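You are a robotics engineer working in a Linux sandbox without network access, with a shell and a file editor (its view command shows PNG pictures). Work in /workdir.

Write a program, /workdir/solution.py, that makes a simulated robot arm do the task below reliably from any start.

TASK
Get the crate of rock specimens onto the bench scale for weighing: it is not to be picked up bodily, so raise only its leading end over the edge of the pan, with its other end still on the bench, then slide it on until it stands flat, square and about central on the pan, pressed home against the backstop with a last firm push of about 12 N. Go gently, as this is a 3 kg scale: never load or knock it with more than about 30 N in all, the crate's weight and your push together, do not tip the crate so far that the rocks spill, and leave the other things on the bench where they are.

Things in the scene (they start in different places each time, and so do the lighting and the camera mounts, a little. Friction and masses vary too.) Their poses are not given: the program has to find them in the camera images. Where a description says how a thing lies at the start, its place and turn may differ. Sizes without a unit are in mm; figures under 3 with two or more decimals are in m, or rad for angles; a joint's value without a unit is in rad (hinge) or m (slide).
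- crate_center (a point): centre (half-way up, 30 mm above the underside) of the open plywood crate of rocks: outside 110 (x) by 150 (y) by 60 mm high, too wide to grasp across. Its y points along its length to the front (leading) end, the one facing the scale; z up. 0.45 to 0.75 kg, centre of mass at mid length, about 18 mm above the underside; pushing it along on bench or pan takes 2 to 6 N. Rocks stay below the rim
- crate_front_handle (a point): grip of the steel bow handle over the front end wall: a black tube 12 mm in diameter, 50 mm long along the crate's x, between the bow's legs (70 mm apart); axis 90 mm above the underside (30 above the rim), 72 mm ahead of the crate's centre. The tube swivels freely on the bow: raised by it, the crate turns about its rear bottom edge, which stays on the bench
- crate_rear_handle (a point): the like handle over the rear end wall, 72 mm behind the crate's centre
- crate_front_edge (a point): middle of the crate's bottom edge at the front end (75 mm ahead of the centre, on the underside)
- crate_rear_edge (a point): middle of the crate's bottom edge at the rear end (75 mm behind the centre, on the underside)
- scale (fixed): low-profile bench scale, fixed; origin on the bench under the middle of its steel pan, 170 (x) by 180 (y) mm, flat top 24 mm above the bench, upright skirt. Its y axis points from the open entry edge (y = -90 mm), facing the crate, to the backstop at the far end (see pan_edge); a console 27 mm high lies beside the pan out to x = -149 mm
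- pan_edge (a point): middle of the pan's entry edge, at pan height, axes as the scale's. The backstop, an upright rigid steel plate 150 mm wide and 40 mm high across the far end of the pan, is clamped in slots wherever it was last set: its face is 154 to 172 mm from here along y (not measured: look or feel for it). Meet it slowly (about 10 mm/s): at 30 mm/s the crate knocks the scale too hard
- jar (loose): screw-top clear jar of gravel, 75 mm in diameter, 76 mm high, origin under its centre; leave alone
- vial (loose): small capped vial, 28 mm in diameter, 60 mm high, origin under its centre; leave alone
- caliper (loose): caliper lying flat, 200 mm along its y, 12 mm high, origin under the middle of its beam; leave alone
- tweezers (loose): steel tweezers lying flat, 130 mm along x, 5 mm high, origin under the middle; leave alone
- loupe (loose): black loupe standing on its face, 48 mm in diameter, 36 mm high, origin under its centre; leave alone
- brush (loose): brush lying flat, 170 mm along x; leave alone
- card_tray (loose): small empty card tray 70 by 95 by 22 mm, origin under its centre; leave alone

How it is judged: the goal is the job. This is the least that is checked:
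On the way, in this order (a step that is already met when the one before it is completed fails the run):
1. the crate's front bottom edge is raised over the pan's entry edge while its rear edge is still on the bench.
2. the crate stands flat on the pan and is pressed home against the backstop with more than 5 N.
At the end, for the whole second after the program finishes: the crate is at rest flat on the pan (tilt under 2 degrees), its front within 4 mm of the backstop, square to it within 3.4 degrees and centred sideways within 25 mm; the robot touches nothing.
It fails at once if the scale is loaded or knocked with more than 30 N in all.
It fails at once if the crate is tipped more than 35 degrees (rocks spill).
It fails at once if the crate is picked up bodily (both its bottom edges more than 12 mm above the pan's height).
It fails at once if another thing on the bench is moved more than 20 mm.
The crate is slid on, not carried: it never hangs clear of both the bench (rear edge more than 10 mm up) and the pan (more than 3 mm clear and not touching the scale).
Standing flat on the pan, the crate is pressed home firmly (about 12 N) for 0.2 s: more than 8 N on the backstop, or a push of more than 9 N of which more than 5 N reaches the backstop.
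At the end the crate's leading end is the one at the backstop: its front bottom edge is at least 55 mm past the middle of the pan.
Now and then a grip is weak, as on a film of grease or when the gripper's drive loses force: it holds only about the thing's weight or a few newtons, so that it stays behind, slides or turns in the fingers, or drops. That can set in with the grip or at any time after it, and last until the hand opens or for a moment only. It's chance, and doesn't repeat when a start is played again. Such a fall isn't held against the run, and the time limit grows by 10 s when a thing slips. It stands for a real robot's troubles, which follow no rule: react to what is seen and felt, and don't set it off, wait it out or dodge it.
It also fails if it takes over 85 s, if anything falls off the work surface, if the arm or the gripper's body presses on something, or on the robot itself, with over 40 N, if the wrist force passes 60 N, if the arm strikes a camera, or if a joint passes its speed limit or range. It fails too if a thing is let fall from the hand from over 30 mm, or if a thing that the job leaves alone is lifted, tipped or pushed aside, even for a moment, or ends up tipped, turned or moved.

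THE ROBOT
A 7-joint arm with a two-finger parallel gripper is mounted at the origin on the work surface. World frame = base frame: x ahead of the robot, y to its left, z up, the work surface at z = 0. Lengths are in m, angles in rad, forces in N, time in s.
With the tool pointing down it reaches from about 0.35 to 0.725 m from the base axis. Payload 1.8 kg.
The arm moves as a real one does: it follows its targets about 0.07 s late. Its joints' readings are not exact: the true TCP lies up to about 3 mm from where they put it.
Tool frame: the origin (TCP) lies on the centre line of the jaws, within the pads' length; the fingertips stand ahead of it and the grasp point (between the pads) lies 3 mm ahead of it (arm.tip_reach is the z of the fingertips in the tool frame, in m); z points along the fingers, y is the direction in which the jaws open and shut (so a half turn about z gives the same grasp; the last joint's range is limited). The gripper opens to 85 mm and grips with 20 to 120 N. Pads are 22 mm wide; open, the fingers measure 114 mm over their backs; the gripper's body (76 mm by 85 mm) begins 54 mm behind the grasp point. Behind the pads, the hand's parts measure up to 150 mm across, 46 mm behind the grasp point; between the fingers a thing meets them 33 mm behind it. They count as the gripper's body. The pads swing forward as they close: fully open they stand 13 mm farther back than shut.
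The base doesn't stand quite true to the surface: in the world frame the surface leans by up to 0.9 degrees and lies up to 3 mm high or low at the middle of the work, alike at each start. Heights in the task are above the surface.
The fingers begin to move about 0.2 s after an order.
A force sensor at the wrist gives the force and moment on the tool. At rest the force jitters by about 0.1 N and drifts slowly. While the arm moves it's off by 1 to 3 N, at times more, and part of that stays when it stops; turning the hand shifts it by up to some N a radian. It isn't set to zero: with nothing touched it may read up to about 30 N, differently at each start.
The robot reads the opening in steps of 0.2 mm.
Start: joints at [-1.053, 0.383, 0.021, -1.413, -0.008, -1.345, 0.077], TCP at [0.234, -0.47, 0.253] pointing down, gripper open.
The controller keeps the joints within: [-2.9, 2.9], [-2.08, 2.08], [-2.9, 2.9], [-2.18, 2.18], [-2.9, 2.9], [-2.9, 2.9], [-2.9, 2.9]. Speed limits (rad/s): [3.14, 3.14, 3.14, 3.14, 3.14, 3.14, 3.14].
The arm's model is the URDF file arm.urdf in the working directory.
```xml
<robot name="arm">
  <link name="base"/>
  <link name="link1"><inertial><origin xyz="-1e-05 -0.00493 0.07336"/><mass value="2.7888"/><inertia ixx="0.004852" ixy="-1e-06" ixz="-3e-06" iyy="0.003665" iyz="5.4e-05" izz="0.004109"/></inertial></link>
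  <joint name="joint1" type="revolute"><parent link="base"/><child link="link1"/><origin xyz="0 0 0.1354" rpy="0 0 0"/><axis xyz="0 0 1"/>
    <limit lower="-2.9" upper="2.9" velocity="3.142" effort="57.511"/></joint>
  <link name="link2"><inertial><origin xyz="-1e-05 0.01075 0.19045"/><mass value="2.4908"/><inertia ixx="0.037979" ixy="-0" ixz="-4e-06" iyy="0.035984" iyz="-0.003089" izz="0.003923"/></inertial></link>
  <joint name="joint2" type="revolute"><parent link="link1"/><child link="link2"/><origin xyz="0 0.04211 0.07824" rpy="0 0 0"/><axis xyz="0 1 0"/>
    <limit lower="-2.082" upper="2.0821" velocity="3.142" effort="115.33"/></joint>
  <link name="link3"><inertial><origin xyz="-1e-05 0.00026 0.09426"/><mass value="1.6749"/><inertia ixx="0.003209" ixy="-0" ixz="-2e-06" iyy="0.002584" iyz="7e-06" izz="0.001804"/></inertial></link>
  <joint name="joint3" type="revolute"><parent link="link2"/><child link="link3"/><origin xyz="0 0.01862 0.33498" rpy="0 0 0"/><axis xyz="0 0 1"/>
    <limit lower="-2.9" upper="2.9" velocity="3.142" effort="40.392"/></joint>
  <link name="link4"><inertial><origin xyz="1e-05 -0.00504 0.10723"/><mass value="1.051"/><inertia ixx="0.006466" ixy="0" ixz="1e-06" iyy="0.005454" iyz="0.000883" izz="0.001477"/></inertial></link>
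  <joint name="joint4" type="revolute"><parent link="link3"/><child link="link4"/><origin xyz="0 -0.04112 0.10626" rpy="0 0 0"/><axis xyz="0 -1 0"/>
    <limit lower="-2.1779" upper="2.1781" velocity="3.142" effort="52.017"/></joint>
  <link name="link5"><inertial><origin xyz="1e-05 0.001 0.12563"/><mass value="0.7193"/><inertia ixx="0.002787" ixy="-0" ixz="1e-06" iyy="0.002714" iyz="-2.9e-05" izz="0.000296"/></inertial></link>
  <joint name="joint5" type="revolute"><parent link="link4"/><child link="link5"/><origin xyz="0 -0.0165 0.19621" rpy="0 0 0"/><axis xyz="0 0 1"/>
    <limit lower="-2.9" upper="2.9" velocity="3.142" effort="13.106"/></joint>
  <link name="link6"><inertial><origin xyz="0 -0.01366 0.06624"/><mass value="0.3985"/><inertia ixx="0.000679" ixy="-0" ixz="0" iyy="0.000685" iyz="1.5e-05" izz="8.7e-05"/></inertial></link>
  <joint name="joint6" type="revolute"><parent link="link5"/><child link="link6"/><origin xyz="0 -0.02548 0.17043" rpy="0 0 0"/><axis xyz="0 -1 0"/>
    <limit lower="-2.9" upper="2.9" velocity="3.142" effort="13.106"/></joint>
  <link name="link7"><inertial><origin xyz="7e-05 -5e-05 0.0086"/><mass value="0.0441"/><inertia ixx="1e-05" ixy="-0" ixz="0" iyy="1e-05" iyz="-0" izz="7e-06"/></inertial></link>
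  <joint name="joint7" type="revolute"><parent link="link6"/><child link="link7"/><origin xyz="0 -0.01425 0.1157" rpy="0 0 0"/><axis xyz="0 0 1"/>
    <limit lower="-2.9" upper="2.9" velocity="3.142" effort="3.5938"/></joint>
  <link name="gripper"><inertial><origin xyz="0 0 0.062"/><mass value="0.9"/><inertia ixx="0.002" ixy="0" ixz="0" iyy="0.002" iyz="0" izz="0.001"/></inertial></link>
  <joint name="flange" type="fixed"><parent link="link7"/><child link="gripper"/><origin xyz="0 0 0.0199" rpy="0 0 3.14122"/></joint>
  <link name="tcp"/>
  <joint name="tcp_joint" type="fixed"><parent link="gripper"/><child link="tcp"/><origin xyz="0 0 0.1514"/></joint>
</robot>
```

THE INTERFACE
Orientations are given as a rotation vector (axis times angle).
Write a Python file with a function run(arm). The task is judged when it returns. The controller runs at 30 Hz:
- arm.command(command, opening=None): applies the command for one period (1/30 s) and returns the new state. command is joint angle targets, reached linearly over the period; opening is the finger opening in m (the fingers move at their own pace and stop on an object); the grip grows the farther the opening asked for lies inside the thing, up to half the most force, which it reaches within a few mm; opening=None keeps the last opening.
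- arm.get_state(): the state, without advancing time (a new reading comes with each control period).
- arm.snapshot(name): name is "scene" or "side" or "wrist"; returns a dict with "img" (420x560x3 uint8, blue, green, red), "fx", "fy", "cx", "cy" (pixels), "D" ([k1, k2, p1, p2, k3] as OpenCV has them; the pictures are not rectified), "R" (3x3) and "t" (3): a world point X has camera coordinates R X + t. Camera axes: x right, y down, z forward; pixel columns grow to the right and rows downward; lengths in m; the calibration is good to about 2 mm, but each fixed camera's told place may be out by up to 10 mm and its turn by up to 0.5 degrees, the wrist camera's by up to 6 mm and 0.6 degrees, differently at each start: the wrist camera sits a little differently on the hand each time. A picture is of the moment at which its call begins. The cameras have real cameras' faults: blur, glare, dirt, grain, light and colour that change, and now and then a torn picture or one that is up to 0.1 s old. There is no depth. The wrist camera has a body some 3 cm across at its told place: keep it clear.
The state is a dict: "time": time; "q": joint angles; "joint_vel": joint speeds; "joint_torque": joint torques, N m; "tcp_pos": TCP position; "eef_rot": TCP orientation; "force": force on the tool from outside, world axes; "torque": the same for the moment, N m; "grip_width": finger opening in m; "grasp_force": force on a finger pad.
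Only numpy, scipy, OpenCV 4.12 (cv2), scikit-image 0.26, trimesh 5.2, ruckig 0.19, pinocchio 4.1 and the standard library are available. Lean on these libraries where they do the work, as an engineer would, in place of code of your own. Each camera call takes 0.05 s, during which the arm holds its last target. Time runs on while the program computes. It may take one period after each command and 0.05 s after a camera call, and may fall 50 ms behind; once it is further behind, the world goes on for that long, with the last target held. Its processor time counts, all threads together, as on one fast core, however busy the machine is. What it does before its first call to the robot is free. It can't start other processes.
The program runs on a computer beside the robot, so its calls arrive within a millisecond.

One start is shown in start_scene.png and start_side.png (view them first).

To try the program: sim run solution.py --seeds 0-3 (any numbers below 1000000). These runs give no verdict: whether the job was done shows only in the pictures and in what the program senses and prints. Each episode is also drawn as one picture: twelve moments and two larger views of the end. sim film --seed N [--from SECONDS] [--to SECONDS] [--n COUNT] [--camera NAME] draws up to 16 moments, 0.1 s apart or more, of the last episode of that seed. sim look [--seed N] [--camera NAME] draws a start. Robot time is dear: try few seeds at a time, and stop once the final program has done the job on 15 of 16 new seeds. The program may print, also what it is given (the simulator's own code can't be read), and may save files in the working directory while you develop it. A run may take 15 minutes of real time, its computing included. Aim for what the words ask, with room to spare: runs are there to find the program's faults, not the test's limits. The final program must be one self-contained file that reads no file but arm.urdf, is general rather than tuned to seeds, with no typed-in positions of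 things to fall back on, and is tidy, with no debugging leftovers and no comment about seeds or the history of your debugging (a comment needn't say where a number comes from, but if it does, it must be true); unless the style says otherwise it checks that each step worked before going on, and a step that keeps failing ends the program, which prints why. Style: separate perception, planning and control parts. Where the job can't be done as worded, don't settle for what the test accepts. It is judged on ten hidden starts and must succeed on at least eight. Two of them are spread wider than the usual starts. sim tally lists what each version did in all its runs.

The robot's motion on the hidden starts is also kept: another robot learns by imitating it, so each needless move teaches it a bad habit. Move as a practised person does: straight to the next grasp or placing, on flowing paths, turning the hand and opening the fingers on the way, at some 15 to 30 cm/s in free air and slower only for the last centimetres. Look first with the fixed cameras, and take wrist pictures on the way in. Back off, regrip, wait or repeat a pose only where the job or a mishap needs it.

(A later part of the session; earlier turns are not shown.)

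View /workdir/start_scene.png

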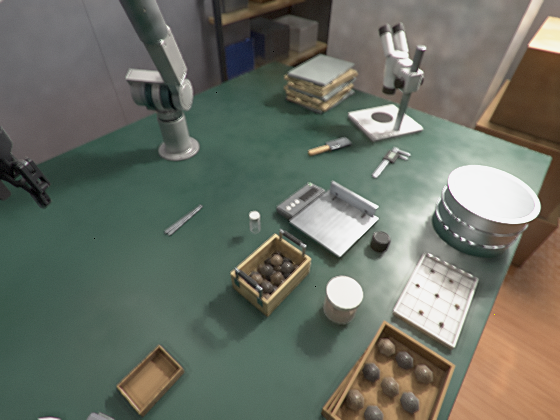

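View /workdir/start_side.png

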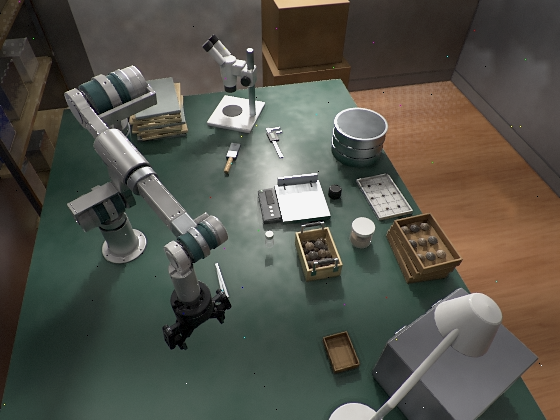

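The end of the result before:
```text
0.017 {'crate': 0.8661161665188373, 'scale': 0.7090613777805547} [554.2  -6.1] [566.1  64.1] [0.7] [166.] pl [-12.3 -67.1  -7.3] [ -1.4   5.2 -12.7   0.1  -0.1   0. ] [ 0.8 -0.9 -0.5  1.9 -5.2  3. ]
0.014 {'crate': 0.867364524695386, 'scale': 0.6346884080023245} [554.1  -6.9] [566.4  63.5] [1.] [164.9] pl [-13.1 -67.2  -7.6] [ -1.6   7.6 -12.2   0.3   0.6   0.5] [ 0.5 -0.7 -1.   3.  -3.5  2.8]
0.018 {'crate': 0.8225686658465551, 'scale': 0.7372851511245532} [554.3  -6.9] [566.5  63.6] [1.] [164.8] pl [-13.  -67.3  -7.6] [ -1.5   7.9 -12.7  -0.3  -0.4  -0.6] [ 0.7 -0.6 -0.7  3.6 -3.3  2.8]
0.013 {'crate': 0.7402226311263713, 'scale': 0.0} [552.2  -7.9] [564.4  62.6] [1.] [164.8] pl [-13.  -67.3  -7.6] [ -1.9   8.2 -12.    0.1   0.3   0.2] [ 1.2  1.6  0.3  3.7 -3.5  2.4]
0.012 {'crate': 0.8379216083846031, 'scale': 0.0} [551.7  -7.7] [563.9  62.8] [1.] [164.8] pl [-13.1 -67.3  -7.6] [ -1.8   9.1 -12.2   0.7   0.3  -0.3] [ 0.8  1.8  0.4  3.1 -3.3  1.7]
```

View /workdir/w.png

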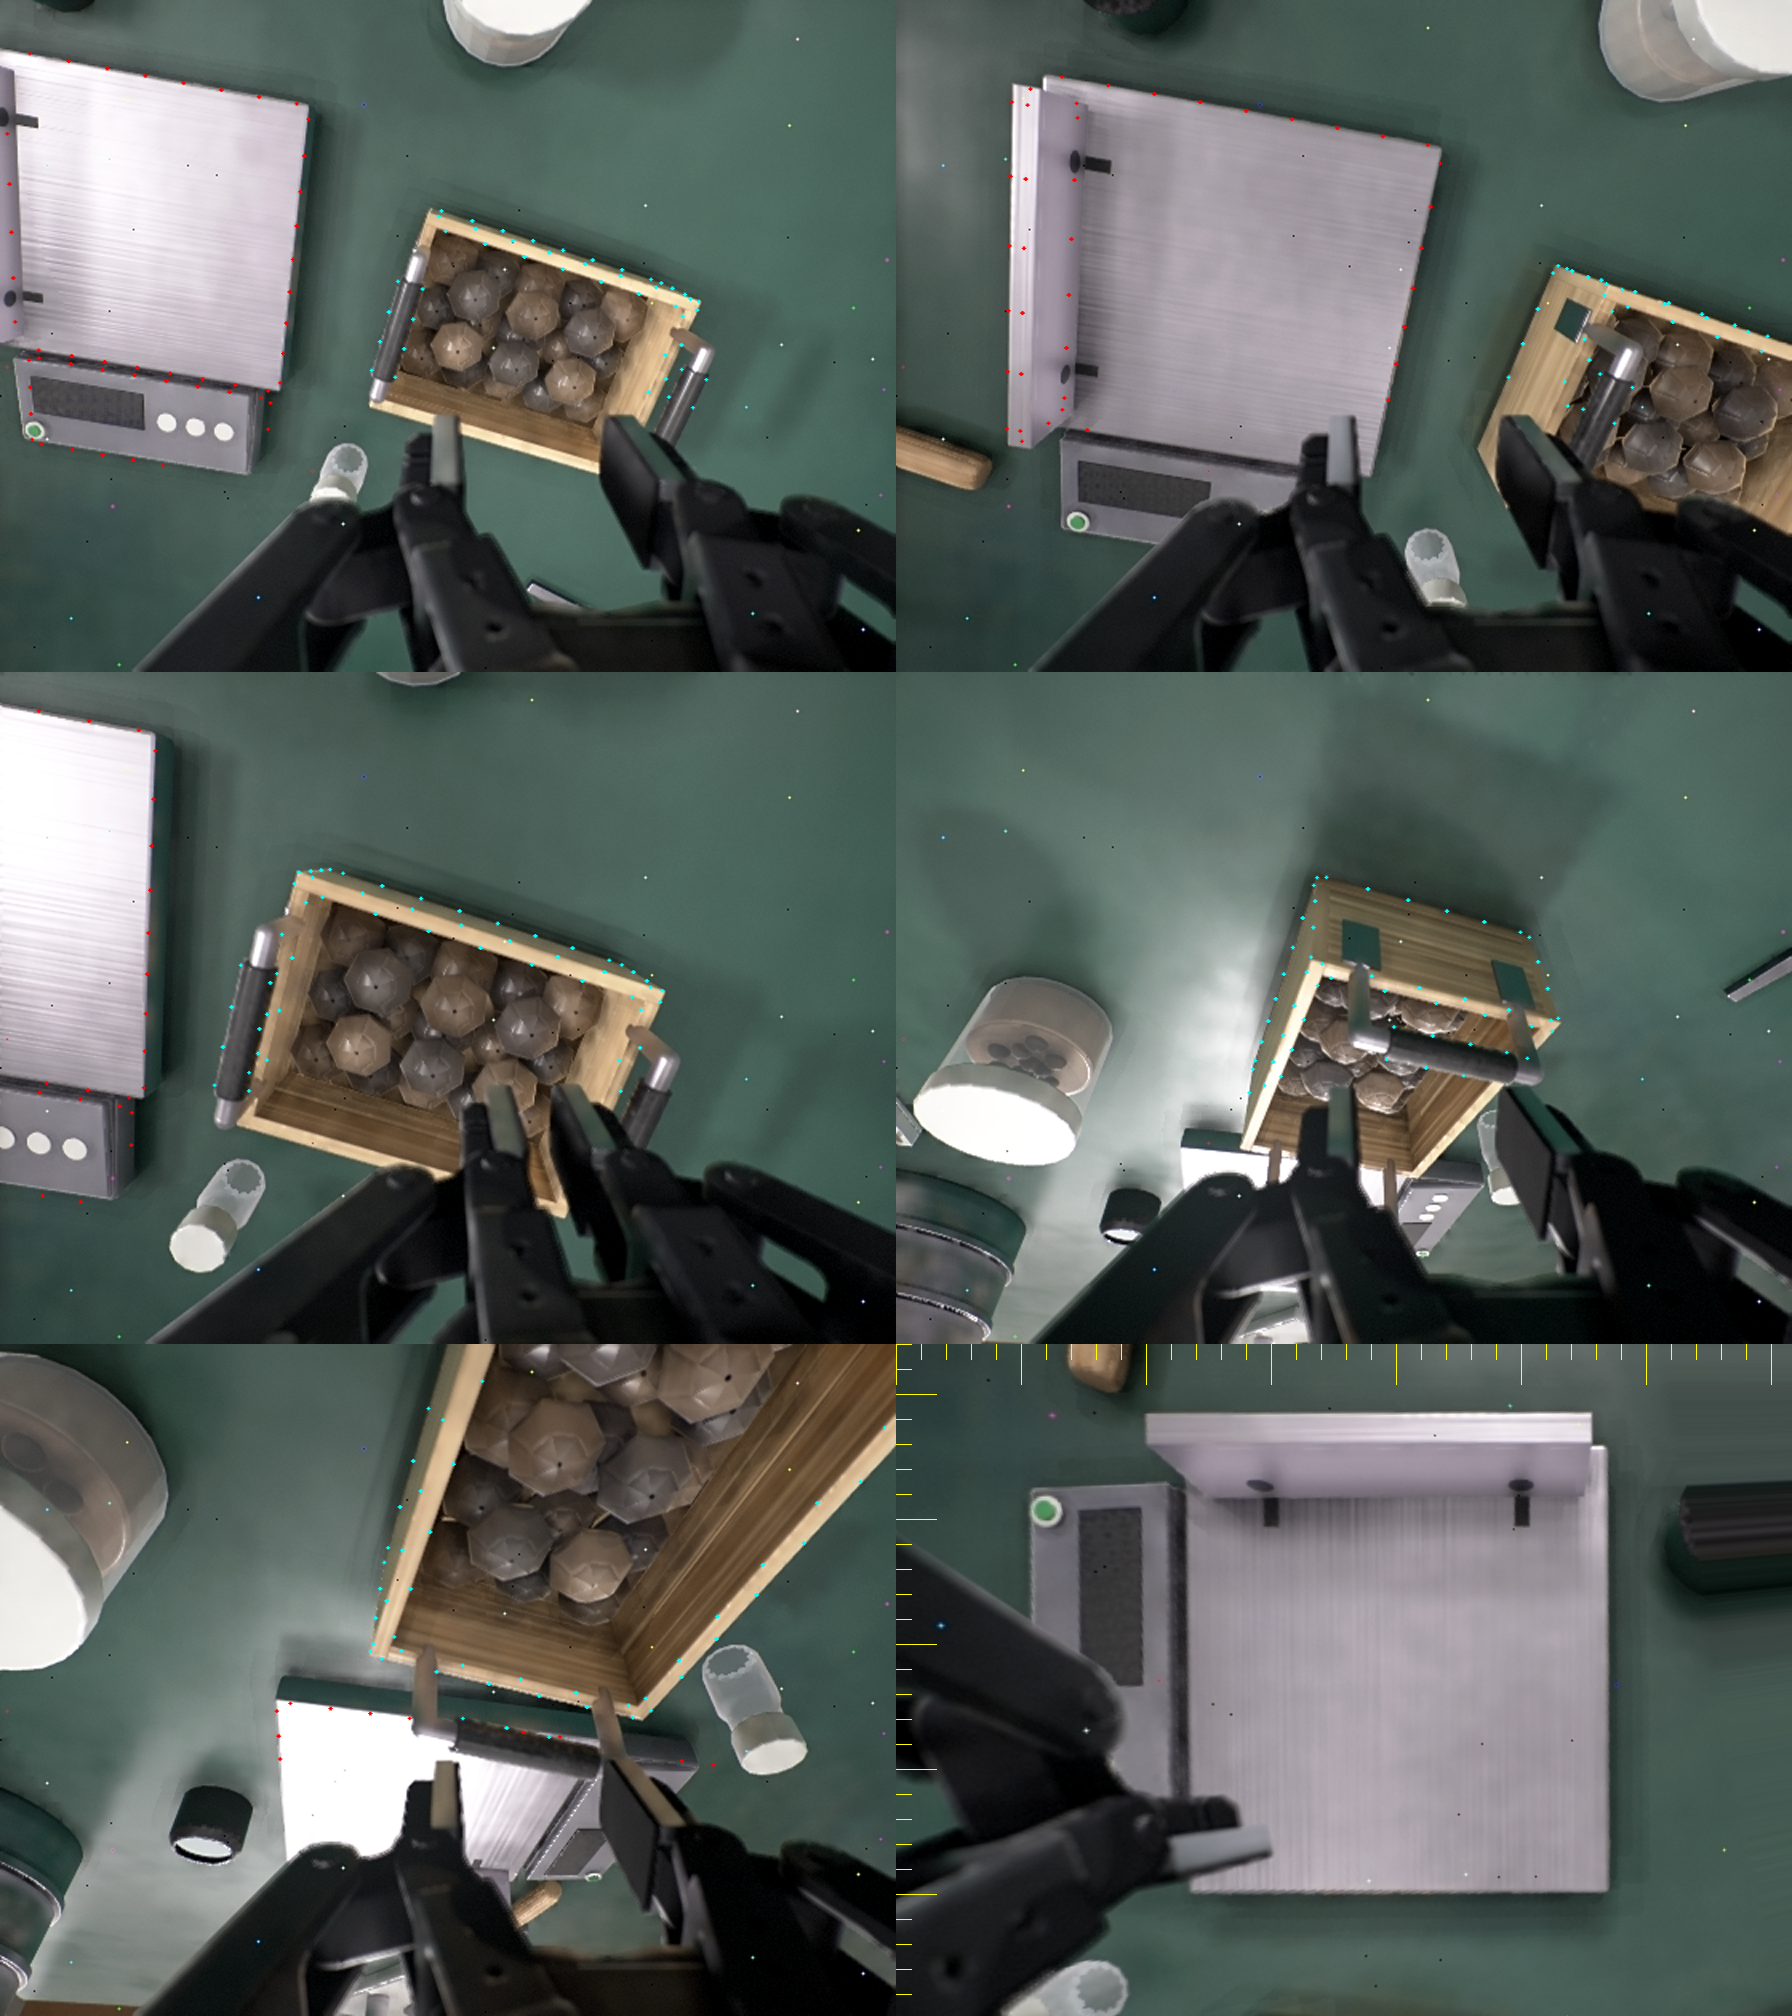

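```bash
cd /workdir; sed -i 's/^STOP_W, STOP_H, STOP_T = .*/STOP_W, STOP_H, STOP_T = 0.150, 0.040, 0.009/; s/^CONSOLE = .*/CONSOLE = ((-0.147, 0.013, 0.0), (-0.091, 0.163, 0.027))/' p_head.py
cat > p_plan.py <<'E'
# ======================================================================== planning
# A hand pose is (x, y, z, yaw, pitch, roll); all angles zero is fingers down, jaws along y.

FINGERS_DOWN = np.diag([1.0, -1.0, -1.0])
UP = np.array([0.0, 0.0, 1.0])
OPENING = 0.044
PAD_HALF_WIDTH = 0.011
GRIP_DEPTH = 0.017                  # of the tube's axis behind the fingertips
HOVER = 0.070                       # height above the grasp at which the wrist camera looks
RAISED = 0.042                      # height of the front edge as it crosses the pan's edge
SKIRT_GAP = 0.014                   # kept from the pan until the front edge is seen to be up
SET_DOWN = STOP_NEAR - 0.010        # advance at which the crate is let go
SET_DOWN_GAP = 0.005
PUSH_HEIGHT, PUSH_LEAN, PUSH_GAP = 0.026, np.radians(30), 0.016


def tool_frame(pose):
    return frame(pose[:3], *pose[3:]) * pin.SE3(FINGERS_DOWN, np.zeros(3))


def shifted(pose, shift):
    return pose + np.append(shift, np.zeros(3))


class Path:
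    """Hand poses by distance along them; turning counts as distance too."""

    METRIC = np.array([1, 1, 1, 0.12, 0.12, 0.12])

    def __init__(self, poses):
        self.poses = np.array(poses)
        steps = np.linalg.norm(np.diff(self.poses, axis=0) * self.METRIC, axis=1)
        self.distances = np.append(0.0, np.cumsum(steps + 1e-9))
        self.length = self.distances[-1]

    def __call__(self, distance):
        return np.array([np.interp(distance, self.distances, column) for column in self.poses.T])

    def starting_at(self, pose, blend):
        """The same path, joined from the given pose over its first stretch."""
        fade = 1 - smoothstep(self.distances / min(blend, self.length))
        return Path(self.poses + np.outer(fade, pose - self.poses[0]))


def curve(start, guides, end, turning=(0.0, 1.0)):
    """A Bezier path pulled by the guide points, with the hand turning over the given part of it."""
    u = np.linspace(0, 1, 150)
    points = BPoly(np.array([start[:3], *guides, end[:3]])[:, None], [0, 1])(u)
    turn = smoothstep((u - turning[0]) / (turning[1] - turning[0]))
    return Path(np.hstack([points, start[3:] + np.outer(turn, end[3:] - start[3:])]))


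class Planner:
    """Makes the hand's paths from the current estimate.

    Paths that move the crate come with their stages: (distance, top speed, speed at the end).
    """

    def __init__(self, estimate, tip_reach):
        self.estimate = estimate
        self.tip_reach = tip_reach
        self.hold = None

    def pose_at_handle(self, placement):
        position = transform(self.estimate.scale(), placement.handle())
        return np.array([*position, self.estimate.scale_yaw + placement.yaw, 0.0, 0.0])

    def grasp_pose(self):
        return shifted(self.pose_at_handle(self.estimate.placement), (self.tip_reach - GRIP_DEPTH) * UP)

    def hold_seen_from(self, hand):
        """The hand's offset from the handle, given its pose when the last picture was taken."""
        hold = shifted(hand, self.estimate.mean[Estimate.SHOT]) - self.pose_at_handle(self.estimate.placement)
        return np.append(hold[:4], (0.0, 0.0))

    def to_hover(self, start):
        end = shifted(self.grasp_pose(), HOVER * UP)
        above = end[:3] + 0.07 * UP
        leave = 0.6 * start[:3] + 0.4 * above
        leave[2] = max(leave[2], above[2])
        return curve(start, [leave, above], end, turning=(0.0, 0.8))

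    def to_grasp(self, start):
        end = self.grasp_pose()
        offset = start[:3] - end[:3]
        if offset[2] > 0.6 * HOVER:
            guides = [start[:3] - 0.25 * offset[2] * UP, end[:3] + 0.7 * offset[2] * UP, end[:3] + 0.3 * offset[2] * UP]
        elif abs(offset @ heading(end[3])) > 0.012:
            guides = [np.append(p[:2], end[2] + 0.045) for p in (start, start, end, end)]
        else:
            guides = []
        return curve(start, guides, end, turning=(0.0, 0.7))

    def carry(self, start, placements):
        poses = [self.pose_at_handle(p.supported()) + self.hold for p in placements]
        return Path(poses).starting_at(start, 0.04)

    @staticmethod
    def crossing_height(advance):
        """Height of the front edge on the way in: held high, then eased down towards the pan."""
        ease = smoothstep((advance - 0.060) / (SET_DOWN - 0.060))
        return RAISED + (PAN_H + SET_DOWN_GAP - RAISED) * ease

    def raise_front(self, start):
        """Raise the front end while lining the crate up with the pan; also returns where it ends."""
        now = self.estimate.placement
        if now.front < PAN_H / 2:
            advance = -SKIRT_GAP
            front = RAISED
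        else:
            advance = min(now.advance, SET_DOWN)
            front = max(self.crossing_height(advance), now.front + 0.003)
        t = np.linspace(0, 1, 60)
        askew = 1 - smoothstep((t - 0.1) / 0.9)
        placements = [Placement(*row, 0.0) for row in zip(
            now.side * askew, now.advance + (advance - now.advance) * (1 - np.cos(t * np.pi / 2)),
            now.yaw * askew, now.front + (front - now.front) * np.sin(t * np.pi / 2))]
        path = self.carry(start, placements)
        run_on = np.clip(2 * (advance - now.advance - 0.005), 0.0, 0.04)
        return path, [(path.length, 0.07 if now.front < PAN_H / 2 else 0.03, run_on)], placements[-1].supported()

    def draw_on(self, start, raised):
        """Draw the crate on, slowly where its underside comes to bear on the pan's edge."""
        advances = np.linspace(raised.advance, SET_DOWN, 100)
        path = self.carry(start, [Placement(0.0, a, 0.0, self.crossing_height(a), 0.0) for a in advances])
        tilt = np.arcsin(RAISED / CRATE_L)
        touch = CRATE_L * np.cos(tilt) - PAN_H / np.tan(tilt)
        before, after = np.interp([touch - 0.010, touch + 0.008], advances, path.distances)
        stages = [(before, 0.09 if before > 0.02 else 0.03, 0.03), (after, 0.03, 0.03), (path.length, 0.06, 0.0)]
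        return path, [stage for stage in stages if stage[0] > 0.004]

    def push_pose(self, advance):
        """Both fingertips on the rear wall of a crate at this advance, the hand leaning clear of
        the rear handle."""
        ahead = heading(self.estimate.scale_yaw)
        wall = transform(self.estimate.scale(),
                         (self.estimate.placement.side, advance - CRATE_L, PAN_H + PUSH_HEIGHT))
        pose = np.array([*wall + (self.hold[:3] @ ahead) * ahead,
                         self.estimate.scale_yaw + self.hold[3] - np.pi / 2, PUSH_LEAN, 0.0])
        fingertip_corner = (-PAD_HALF_WIDTH, 0.0, self.tip_reach - 0.002)
        return shifted(pose, -tool_frame(pose).rotation @ fingertip_corner)

    def to_rear_wall(self, start):
        """Off the front handle, over the rear one and down behind the crate."""
        end = self.push_pose(self.estimate.placement.advance - PUSH_GAP)
        ahead = heading(self.estimate.scale_yaw)
        top = start[:3] + 0.070 * UP
        behind = np.append(end[:2], top[2]) - 0.025 * ahead
        guides = [start[:3] + 0.05 * UP, top, behind + 0.02 * UP, behind, end[:3] - 0.022 * ahead]
        return curve(start, guides, end, turning=(0.17, 0.8))

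    def retreat(self, start):
        back = -heading(self.estimate.scale_yaw)
        return curve(start, [start[:3] + 0.025 * back], shifted(start, 0.045 * back + 0.045 * UP))


E
cat > p_ctrl.py <<'E'
# ======================================================================== control

PERIOD = 1 / 30
FREE_SPEED = 0.30
PRESS_FORCE = 12.5
CREEP_SPEED = 0.010


class Robot:
    """Moves the hand along paths or by feel, works the gripper and takes pictures."""

    def __init__(self, arm):
        self.model = pin.buildModelFromUrdf("arm.urdf")
        self.data = self.model.createData()
        self.tcp = self.model.getFrameId("tcp")
        self.arm = arm
        self.state = arm.get_state()
        self.q = np.array(self.state["q"])
        self.target = self.hand_pose()
        self.opening = None
        self.speed = 0.0
        self.forces = [np.array(self.state["force"])]
        self.zero = self.forces[0]

    def hand_pose(self):
        rotation = pin.exp3(np.array(self.state["eef_rot"])) @ FINGERS_DOWN
        return np.append(self.state["tcp_pos"], pin.rpy.matrixToRpy(rotation)[::-1])

    @property
    def width(self):
        return self.state["grip_width"]

    def force(self, samples=2):
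        return np.mean(self.forces[-samples:], 0) - self.zero

    def tare(self, samples):
        self.zero = np.mean(self.forces[-samples:], 0)

    def solve(self, pose):
        """Joint angles for a hand pose, near the present ones and with the elbow kept upright."""
        goal, q = tool_frame(pose), self.q.copy()
        for _ in range(5):
            jacobian = pin.computeFrameJacobian(self.model, self.data, q, self.tcp, pin.LOCAL_WORLD_ALIGNED)
            now = pin.updateFramePlacement(self.model, self.data, self.tcp)
            error = np.append(goal.translation - now.translation, pin.log3(goal.rotation @ now.rotation.T))
            jacobian[:, 2] = 0.0
            q += jacobian.T @ np.linalg.solve(jacobian @ jacobian.T + 1e-6 * np.eye(6), error)
        if (np.linalg.norm(error) > 1e-3 or np.any(np.abs(q) > self.model.upperPositionLimit - 0.02)
                or np.abs(q - self.q).max() > 2.8 * PERIOD):
            raise Failure("the arm cannot reach the next pose on its path")
        return q

    def step(self, pose=None):
        if pose is not None:
            self.q, self.target = self.solve(pose), pose
        self.state = self.arm.command(self.q, self.opening)
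        self.forces.append(np.array(self.state["force"]))

    def wait(self, seconds, until=lambda: False):
        for _ in range(round(seconds / PERIOD)):
            if until():
                return
            self.step()

    def follow(self, path, stages, alarm):
        """Run along the path by stages; stops short and returns what alarm() says, if anything."""
        distance, late = 0.0, 0.0
        for end, top_speed, end_speed in stages:
            request = InputParameter(1)
            request.current_position, request.current_velocity = [distance], [self.speed]
            request.target_position, request.target_velocity = [end], [end_speed]
            request.max_velocity, request.max_acceleration, request.max_jerk = [top_speed], [0.6], [5.0]
            profile = Trajectory(1)
            Ruckig(1).calculate(request, profile)
            time = PERIOD - late
            while time < profile.duration + (0.0 if end_speed else PERIOD):
                self.step(path(profile.at_time(min(time, profile.duration))[0][0]))
                trouble = alarm()
                if trouble:
                    self.speed = 0.0
                    return trouble
                time += PERIOD
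            late = profile.duration - (time - PERIOD) if end_speed else 0.0
            distance, self.speed = end, end_speed
        return None

    def travel(self, path, top_speed=FREE_SPEED, end_speed=0.0):
        """Follow a path through free air, backing off a little if the hand meets something."""
        self.tare(3)
        if self.follow(path, [(path.length, top_speed, end_speed)],
                       lambda: np.linalg.norm(self.force()) > 16):
            self.step(shifted(self.target, 0.004 * self.force() / np.linalg.norm(self.force())))
            self.wait(0.2)
            return False
        return True

    def close(self):
        """Close on the handle; True if the tube is between the pads."""
        self.opening = 0.0
        self.wait(0.25)
        self.tare(4)
        self.wait(1.2, until=lambda: self.state["grasp_force"] > 25 or self.width < TUBE_R)
        self.wait(0.07)
        return self.holds_tube()

    def holds_tube(self):
        return abs(self.width - 2 * TUBE_R) < 0.004

    def lower(self, direction, drop, speed):
        """Lower the held handle until the crate stands on its own, by at most the given drop."""
        for _ in range(round(drop / speed / PERIOD)):
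            if self.force()[2] > 2.0 or not self.holds_tube():
                break
            self.step(shifted(self.target, direction * speed * PERIOD))
        self.speed = 0.0

    def press(self, ahead, quick, limit):
        """Push the crate on until the push has stood at PRESS_FORCE for a while; False if nothing
        stops it within the limit. The first `quick` metres are clear of the backstop."""
        moved, held = 0.0, 0.0
        for _ in range(round(10 / PERIOD)):
            push = -self.force() @ ahead
            held = held + PERIOD if push > PRESS_FORCE - 1.2 else 0.0
            if held > 0.45 or moved > limit:
                break
            top_speed = np.interp(moved, [quick - 0.004, quick], [0.025, CREEP_SPEED])
            speed = min(top_speed, 0.0012 * (PRESS_FORCE - push) * top_speed / CREEP_SPEED)
            self.step(shifted(self.target, ahead * speed * PERIOD))
            moved += speed * PERIOD
        self.speed = 0.0
        return held > 0.45

    def solids(self, name):
        """Boxes around the parts of the robot that may stand in the named camera's way."""
        tool, gap = tool_frame(self.hand_pose()), self.width / 2
        boxes = [(tool, ((-0.014, gap - 0.005, -0.03), (0.014, gap + 0.014, 0.025))),
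                 (tool, ((-0.014, -gap - 0.014, -0.03), (0.014, 0.005 - gap, 0.025))),
                 (tool, ((-0.024, -0.075, -0.09), (0.024, 0.075, -0.018)))]
        if name != "wrist":
            boxes.append((tool, ((-0.05, -0.05, -0.33), (0.05, 0.05, -0.05))))
        return boxes

    def view(self, name):
        self.state = self.arm.get_state()
        jacobian = pin.computeFrameJacobian(self.model, self.data, np.array(self.state["q"]),
                                            self.tcp, pin.LOCAL_WORLD_ALIGNED)
        return View(name, self.arm.snapshot(name), self.solids(name), jacobian[:3] @ self.state["joint_vel"])


# ======================================================================== the job

FIXED_CAMERAS = ("scene", "side")
SEEN = 0.45                         # least share of a body's edges for a sighting to count
ATTEMPTS = 5


class Job:
    def __init__(self, arm):
        self.robot = Robot(arm)
        self.estimate = self.survey()
        self.planner = Planner(self.estimate, arm.tip_reach)

    def survey(self):
        for _ in range(3):
            views = [self.robot.view(name) for name in FIXED_CAMERAS]
            estimate = Estimate(*BenchSearch(views).find())
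            shares = [estimate.fit(view) for view in views]
            if all(np.mean([share[body] for share in shares]) > SEEN for body in ("crate", "scale")):
                return estimate
        raise Failure("the crate and the scale were not found in the pictures")

    def look_from_hand(self):
        """Refine the estimate from the wrist camera; True if the crate was seen."""
        for _ in range(3):
            if self.estimate.fit(self.robot.view("wrist"))["crate"] > SEEN:
                return True
        return False

    def find_crate(self, guesses, shift, turn):
        """Look with all cameras and keep the guess at the crate's placement that fits best."""
        for _ in range(3):
            views = [self.robot.view(name) for name in (*FIXED_CAMERAS, "wrist")]
            trials = []
            for guess in guesses:
                trial = copy.deepcopy(self.estimate)
                trial.expect(guess, shift, turn, 0.001 if guess.front == guess.rear else 0.005, 0.001)
                trials.append((np.mean([trial.fit(view, ["crate"])["crate"] for view in views]), trial))
            share, best = max(trials, key=lambda trial: trial[0])
            if share > SEEN:
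                self.estimate.mean, self.estimate.cov = best.mean, best.cov
                return
            shift, turn = 1.5 * shift, 1.5 * turn
        raise Failure("lost sight of the crate")

    def held_placement(self):
        """Where the crate is, going by the hand that holds it."""
        hand = self.robot.hand_pose() - self.planner.hold
        side, ahead, height = transform(self.estimate.scale().inverse(), hand[:3])
        placement = Placement(side, ahead, wrap(hand[3] - self.estimate.scale_yaw), height - HANDLE_Z, 0.0)
        for _ in range(4):
            error = np.array([side, ahead, height]) - placement.supported().handle()
            placement = placement._replace(advance=placement.advance + error[1], front=placement.front + error[2])
        return placement.supported()

    def grasp(self):
        """Take hold of the front handle; returns what went wrong, if anything."""
        robot, planner = self.robot, self.planner
        robot.opening = OPENING
        if np.linalg.norm((planner.grasp_pose() - robot.target)[:3]) > 0.1:
            if not robot.travel(planner.to_hover(robot.target), end_speed=0.05):
                raise Failure("the hand met something on its way to the crate")
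            self.look_from_hand()
        if not robot.travel(planner.to_grasp(robot.target), top_speed=0.15):
            return "the fingers met something on the way to the handle"
        if not robot.close():
            return "the fingers did not close on the handle"
        self.estimate.expect(self.estimate.placement, 0.003, 0.02, 1e-4, 1e-4)
        self.look_from_hand()
        planner.hold = planner.hold_seen_from(robot.hand_pose())
        return None

    def carrying_trouble(self):
        force = self.robot.force()
        if not self.robot.holds_tube():
            return "the handle slipped in the fingers"
        if force[2] > 5.0:
            return "the front end touched down early"
        if np.linalg.norm(force) > 14.0:
            return "the crate caught on something"
        return None

    def slide_on(self):
        """With the handle held, bring the crate over the pan; returns what went wrong, if anything."""
        robot, planner = self.robot, self.planner
        path, stages, raised = planner.raise_front(robot.target)
        trouble = robot.follow(path, stages, self.carrying_trouble)
        if trouble:
            return trouble
        if raised.advance < 0:
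            self.estimate.expect(self.held_placement(), 0.004, 0.025, 0.008, 1e-4)
            if not self.look_from_hand():
                return "the raised crate could not be made out"
            hold = planner.hold_seen_from(robot.hand_pose())
            slip, planner.hold = hold[2] - planner.hold[2], hold
            if slip > 0.006:
                return "the handle slid down the fingers"
        return robot.follow(*planner.draw_on(robot.target, raised), self.carrying_trouble)

    def let_go(self, trouble):
        """Set the front end down if it is still held, open the fingers and see how the crate lies."""
        robot = self.robot
        robot.speed = 0.0
        expected = self.estimate.placement if self.planner.hold is None else self.held_placement()
        if robot.holds_tube() and self.planner.hold is not None:
            floor, speed = (PAN_H, 0.008) if expected.advance > 0 else (0.0, 0.020)
            direction = HANDLE_Z / CRATE_L * heading(robot.target[3]) - UP
            robot.lower(direction, expected.front - floor + 0.006, speed)
            expected = self.held_placement()
        robot.opening = OPENING
        robot.step()
        if trouble:
            robot.wait(0.4)
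        self.find_crate(expected.ways_to_rest(), *((0.010, 0.05) if trouble else (0.003, 0.02)))
        robot.wait(1.0, until=lambda: robot.width > OPENING - 0.015)

    def stands_square(self, side, turn):
        now = self.estimate.placement
        return (abs(now.tilt) < np.radians(2) and now.rear > PAN_H / 2 and now.advance > 0.110
                and abs(now.side) < side and abs(now.yaw) < turn)

    def press_home(self):
        """Push the crate against the backstop and withdraw; returns what went wrong, if anything."""
        robot, planner = self.robot, self.planner
        before = self.estimate.placement
        ahead = heading(self.estimate.scale_yaw)
        if not robot.travel(planner.to_rear_wall(robot.target)):
            raise Failure("the hand met something on its way behind the crate")
        robot.wait(0.15)
        robot.tare(3)
        to_go = (planner.push_pose(STOP_NEAR) - robot.target)[:3] @ ahead
        pressed = robot.press(ahead, quick=to_go - 0.007, limit=to_go + STOP_FAR - STOP_NEAR + 0.012)
        reached = STOP_NEAR + (robot.hand_pose() - planner.push_pose(STOP_NEAR))[:3] @ ahead
        robot.travel(planner.retreat(robot.target), top_speed=0.15)
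        self.find_crate([before._replace(advance=reached)], 0.004, 0.02)
        if not pressed:
            return "the push met no firm resistance"
        if self.estimate.placement.advance < self.estimate.backstop - 0.008:
            return "the crate stopped short of the backstop"
        if not self.stands_square(0.020, np.radians(2.7)):
            return "the crate is not square on the pan"
        return None

    def run(self):
        for _ in range(ATTEMPTS):
            self.planner.hold = None
            trouble = self.grasp() or self.slide_on()
            self.let_go(trouble)
            if self.planner.hold is not None and self.stands_square(0.015, np.radians(2)):
                trouble = self.press_home()
                if not trouble:
                    return
            trouble = trouble or "the crate was not set down square on the pan"
            print(f"Taking hold again: {trouble}.")
        raise Failure(f"{ATTEMPTS} attempts failed; in the last, {trouble}")


def run(arm):
    try:
        Job(arm).run()
        print("The crate is on the scale, pressed home.")
    except Failure as failure:
        print(f"Stopped: {failure}.")
E
sed -i '/^import itertools/d' p_head.py
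cat > dev.py <<'E'
import pickle, os, hashlib, time as _t
exec(open('solution.py').read())
np.set_printoptions(precision=1,suppress=True,linewidth=200)
FAULT=open('fault.txt').read().split() if os.path.exists('fault.txt') else []
class Arm:
    def __init__(s,a): s.a=a; s.tip_reach=a.tip_reach; s.log=[]; s.shots=[]; s.ev=[]; s.t=0; s.hook=None
    def get_state(s): return s.a.get_state()
    def command(s,q,o=None):
        if s.hook: o=s.hook(o)
        r=s.a.command(q,o); s.t=r['time']; s.log.append((np.array(q),o,r)); return r
    def snapshot(s,n): return s.a.snapshot(n)
_run=run
def run(arm):
    A=Arm(arm)
    def pl(e): p=e.placement; return np.array([p.side*1e3,p.advance*1e3,np.degrees(p.yaw),p.front*1e3,p.rear*1e3])
    def wrapm(name):
        f=getattr(Job,name)
        def g(self,*a):
            A.job=self; t0=A.t; A.ev.append((name,t0)); r=f(self,*a); e=getattr(self,'estimate',r)
            h=getattr(getattr(self,'planner',None),'hold',None)
            if name not in('grasp',) or r: print(f'{t0:5.1f}-{A.t:5.1f} {name:14s}',r if name!='survey' else '',pl(e),'sc',np.array([*e.mean[5:7]*1e3,np.degrees(e.mean[7]),e.mean[8]*1e3]),'' if h is None else h[:4]*[1e3,1e3,1e3,57.3],' '.join(Q)); Q.clear()
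            return r
        setattr(Job,name,g)
    Q=[]
    for n in ('survey','look_from_hand','grasp','slide_on','let_go','press_home'): wrapm(n)
    ff=Estimate.fit
    def fit(self,v,*a):
        b=(self.mean.copy(),self.cov.copy()); r=ff(self,v,*a); Q.append(v.name[:2]+':'+'/'.join('%.2f'%x for x in r.values())); A.shots.append((A.t,v,b,self.mean.copy(),self.pivot)); return r
    Estimate.fit=fit
    for n in ('lower','press','close'):
        def w(f,n):
            def g(self,*a,**k):
                A.ev.append((n,A.t)); r=f(self,*a,**k); A.ev.append((n+'_end',A.t)); return r
            return g
        setattr(Robot,n,w(getattr(Robot,n),n))
    if FAULT: exec(open('fault.py').read(),globals()|{'A':A})
    try: _run(A)
    finally:
        tag=hashlib.md5(A.log[0][2]['force'].tobytes()).hexdigest()[:4]; print('tag',tag)
        sh=[(t,dict(v.__dict__,image=v.image.astype(np.uint8)),b,m,p) for t,v,b,m,p in A.shots]
        pickle.dump((A.log,A.ev,sh),open(f'data/run_{tag}.pkl','wb'))
E
cat > mk.sh <<'E'
cat p_head.py p_perc.py p_plan.py p_ctrl.py > solution.py
E
sh mk.sh; python3 -c "import matplotlib" ; sim run dev.py --seeds 3
```

```text
seed 3: ran (20.09 s, 0.29 s of it while the program computed)
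  peaks (forces smoothed over 0.04 s; joint_speed as a share of its limit): {'wrist_N': 13.58, 'joint_speed': 0.33}
  printed:
      0.0-  0.0 survey          [-13.9 -64.6  -7.4   0.    0. ] sc [567.7  62.1   1.1 165. ]  sc:0.72/0.71 si:0.76/0.74
      2.9-  2.9 look_from_hand True [-13.4 -63.8  -7.7   0.    0. ] sc [566.5  60.5   1.2 163.1]  wr:0.82/0.82
      4.2-  4.2 look_from_hand True [-11.8 -66.4  -8.    0.   -0. ] sc [565.4  62.    1.3 162.9]  wr:0.92/0.95
      5.4-  5.4 look_from_hand True [ -0.9 -17.4  -0.1  45.6  -0. ] sc [565.8  62.9   1.3 163.2] [-0.2 -0.3  4.7  0.3] wr:0.86/0.72
      4.2-  8.7 slide_on       None [ -0.9 -17.4  -0.1  45.6  -0. ] sc [565.8  62.9   1.3 163.2] [ 0.  -0.5  4.3  0.4] 
      8.7- 10.0 let_go         None [ -0.6 145.8  -0.4  24.   24. ] sc [566.4  63.3   1.2 163.2] [ 0.  -0.5  4.3  0.4] sc:0.71 si:0.72 wr:0.71
     10.0- 18.5 press_home     None [ -1.6 159.4  -0.2  24.6  24. ] sc [566.4  63.4   1.2 163.3] [ 0.  -0.5  4.3  0.4] sc:0.67 si:0.65 wr:0.00 sc:0.68 si:0.70 wr:0.00
    The crate is on the scale, pressed home.
    tag 76f5
seed 3 drawn, picture: /workdir/pics/film_20_3.png
1 run
Traceback (most recent call last):
  File "<string>", line 1, in <module>
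    import matplotlib
ModuleNotFoundError: No module named 'matplotlib'
```

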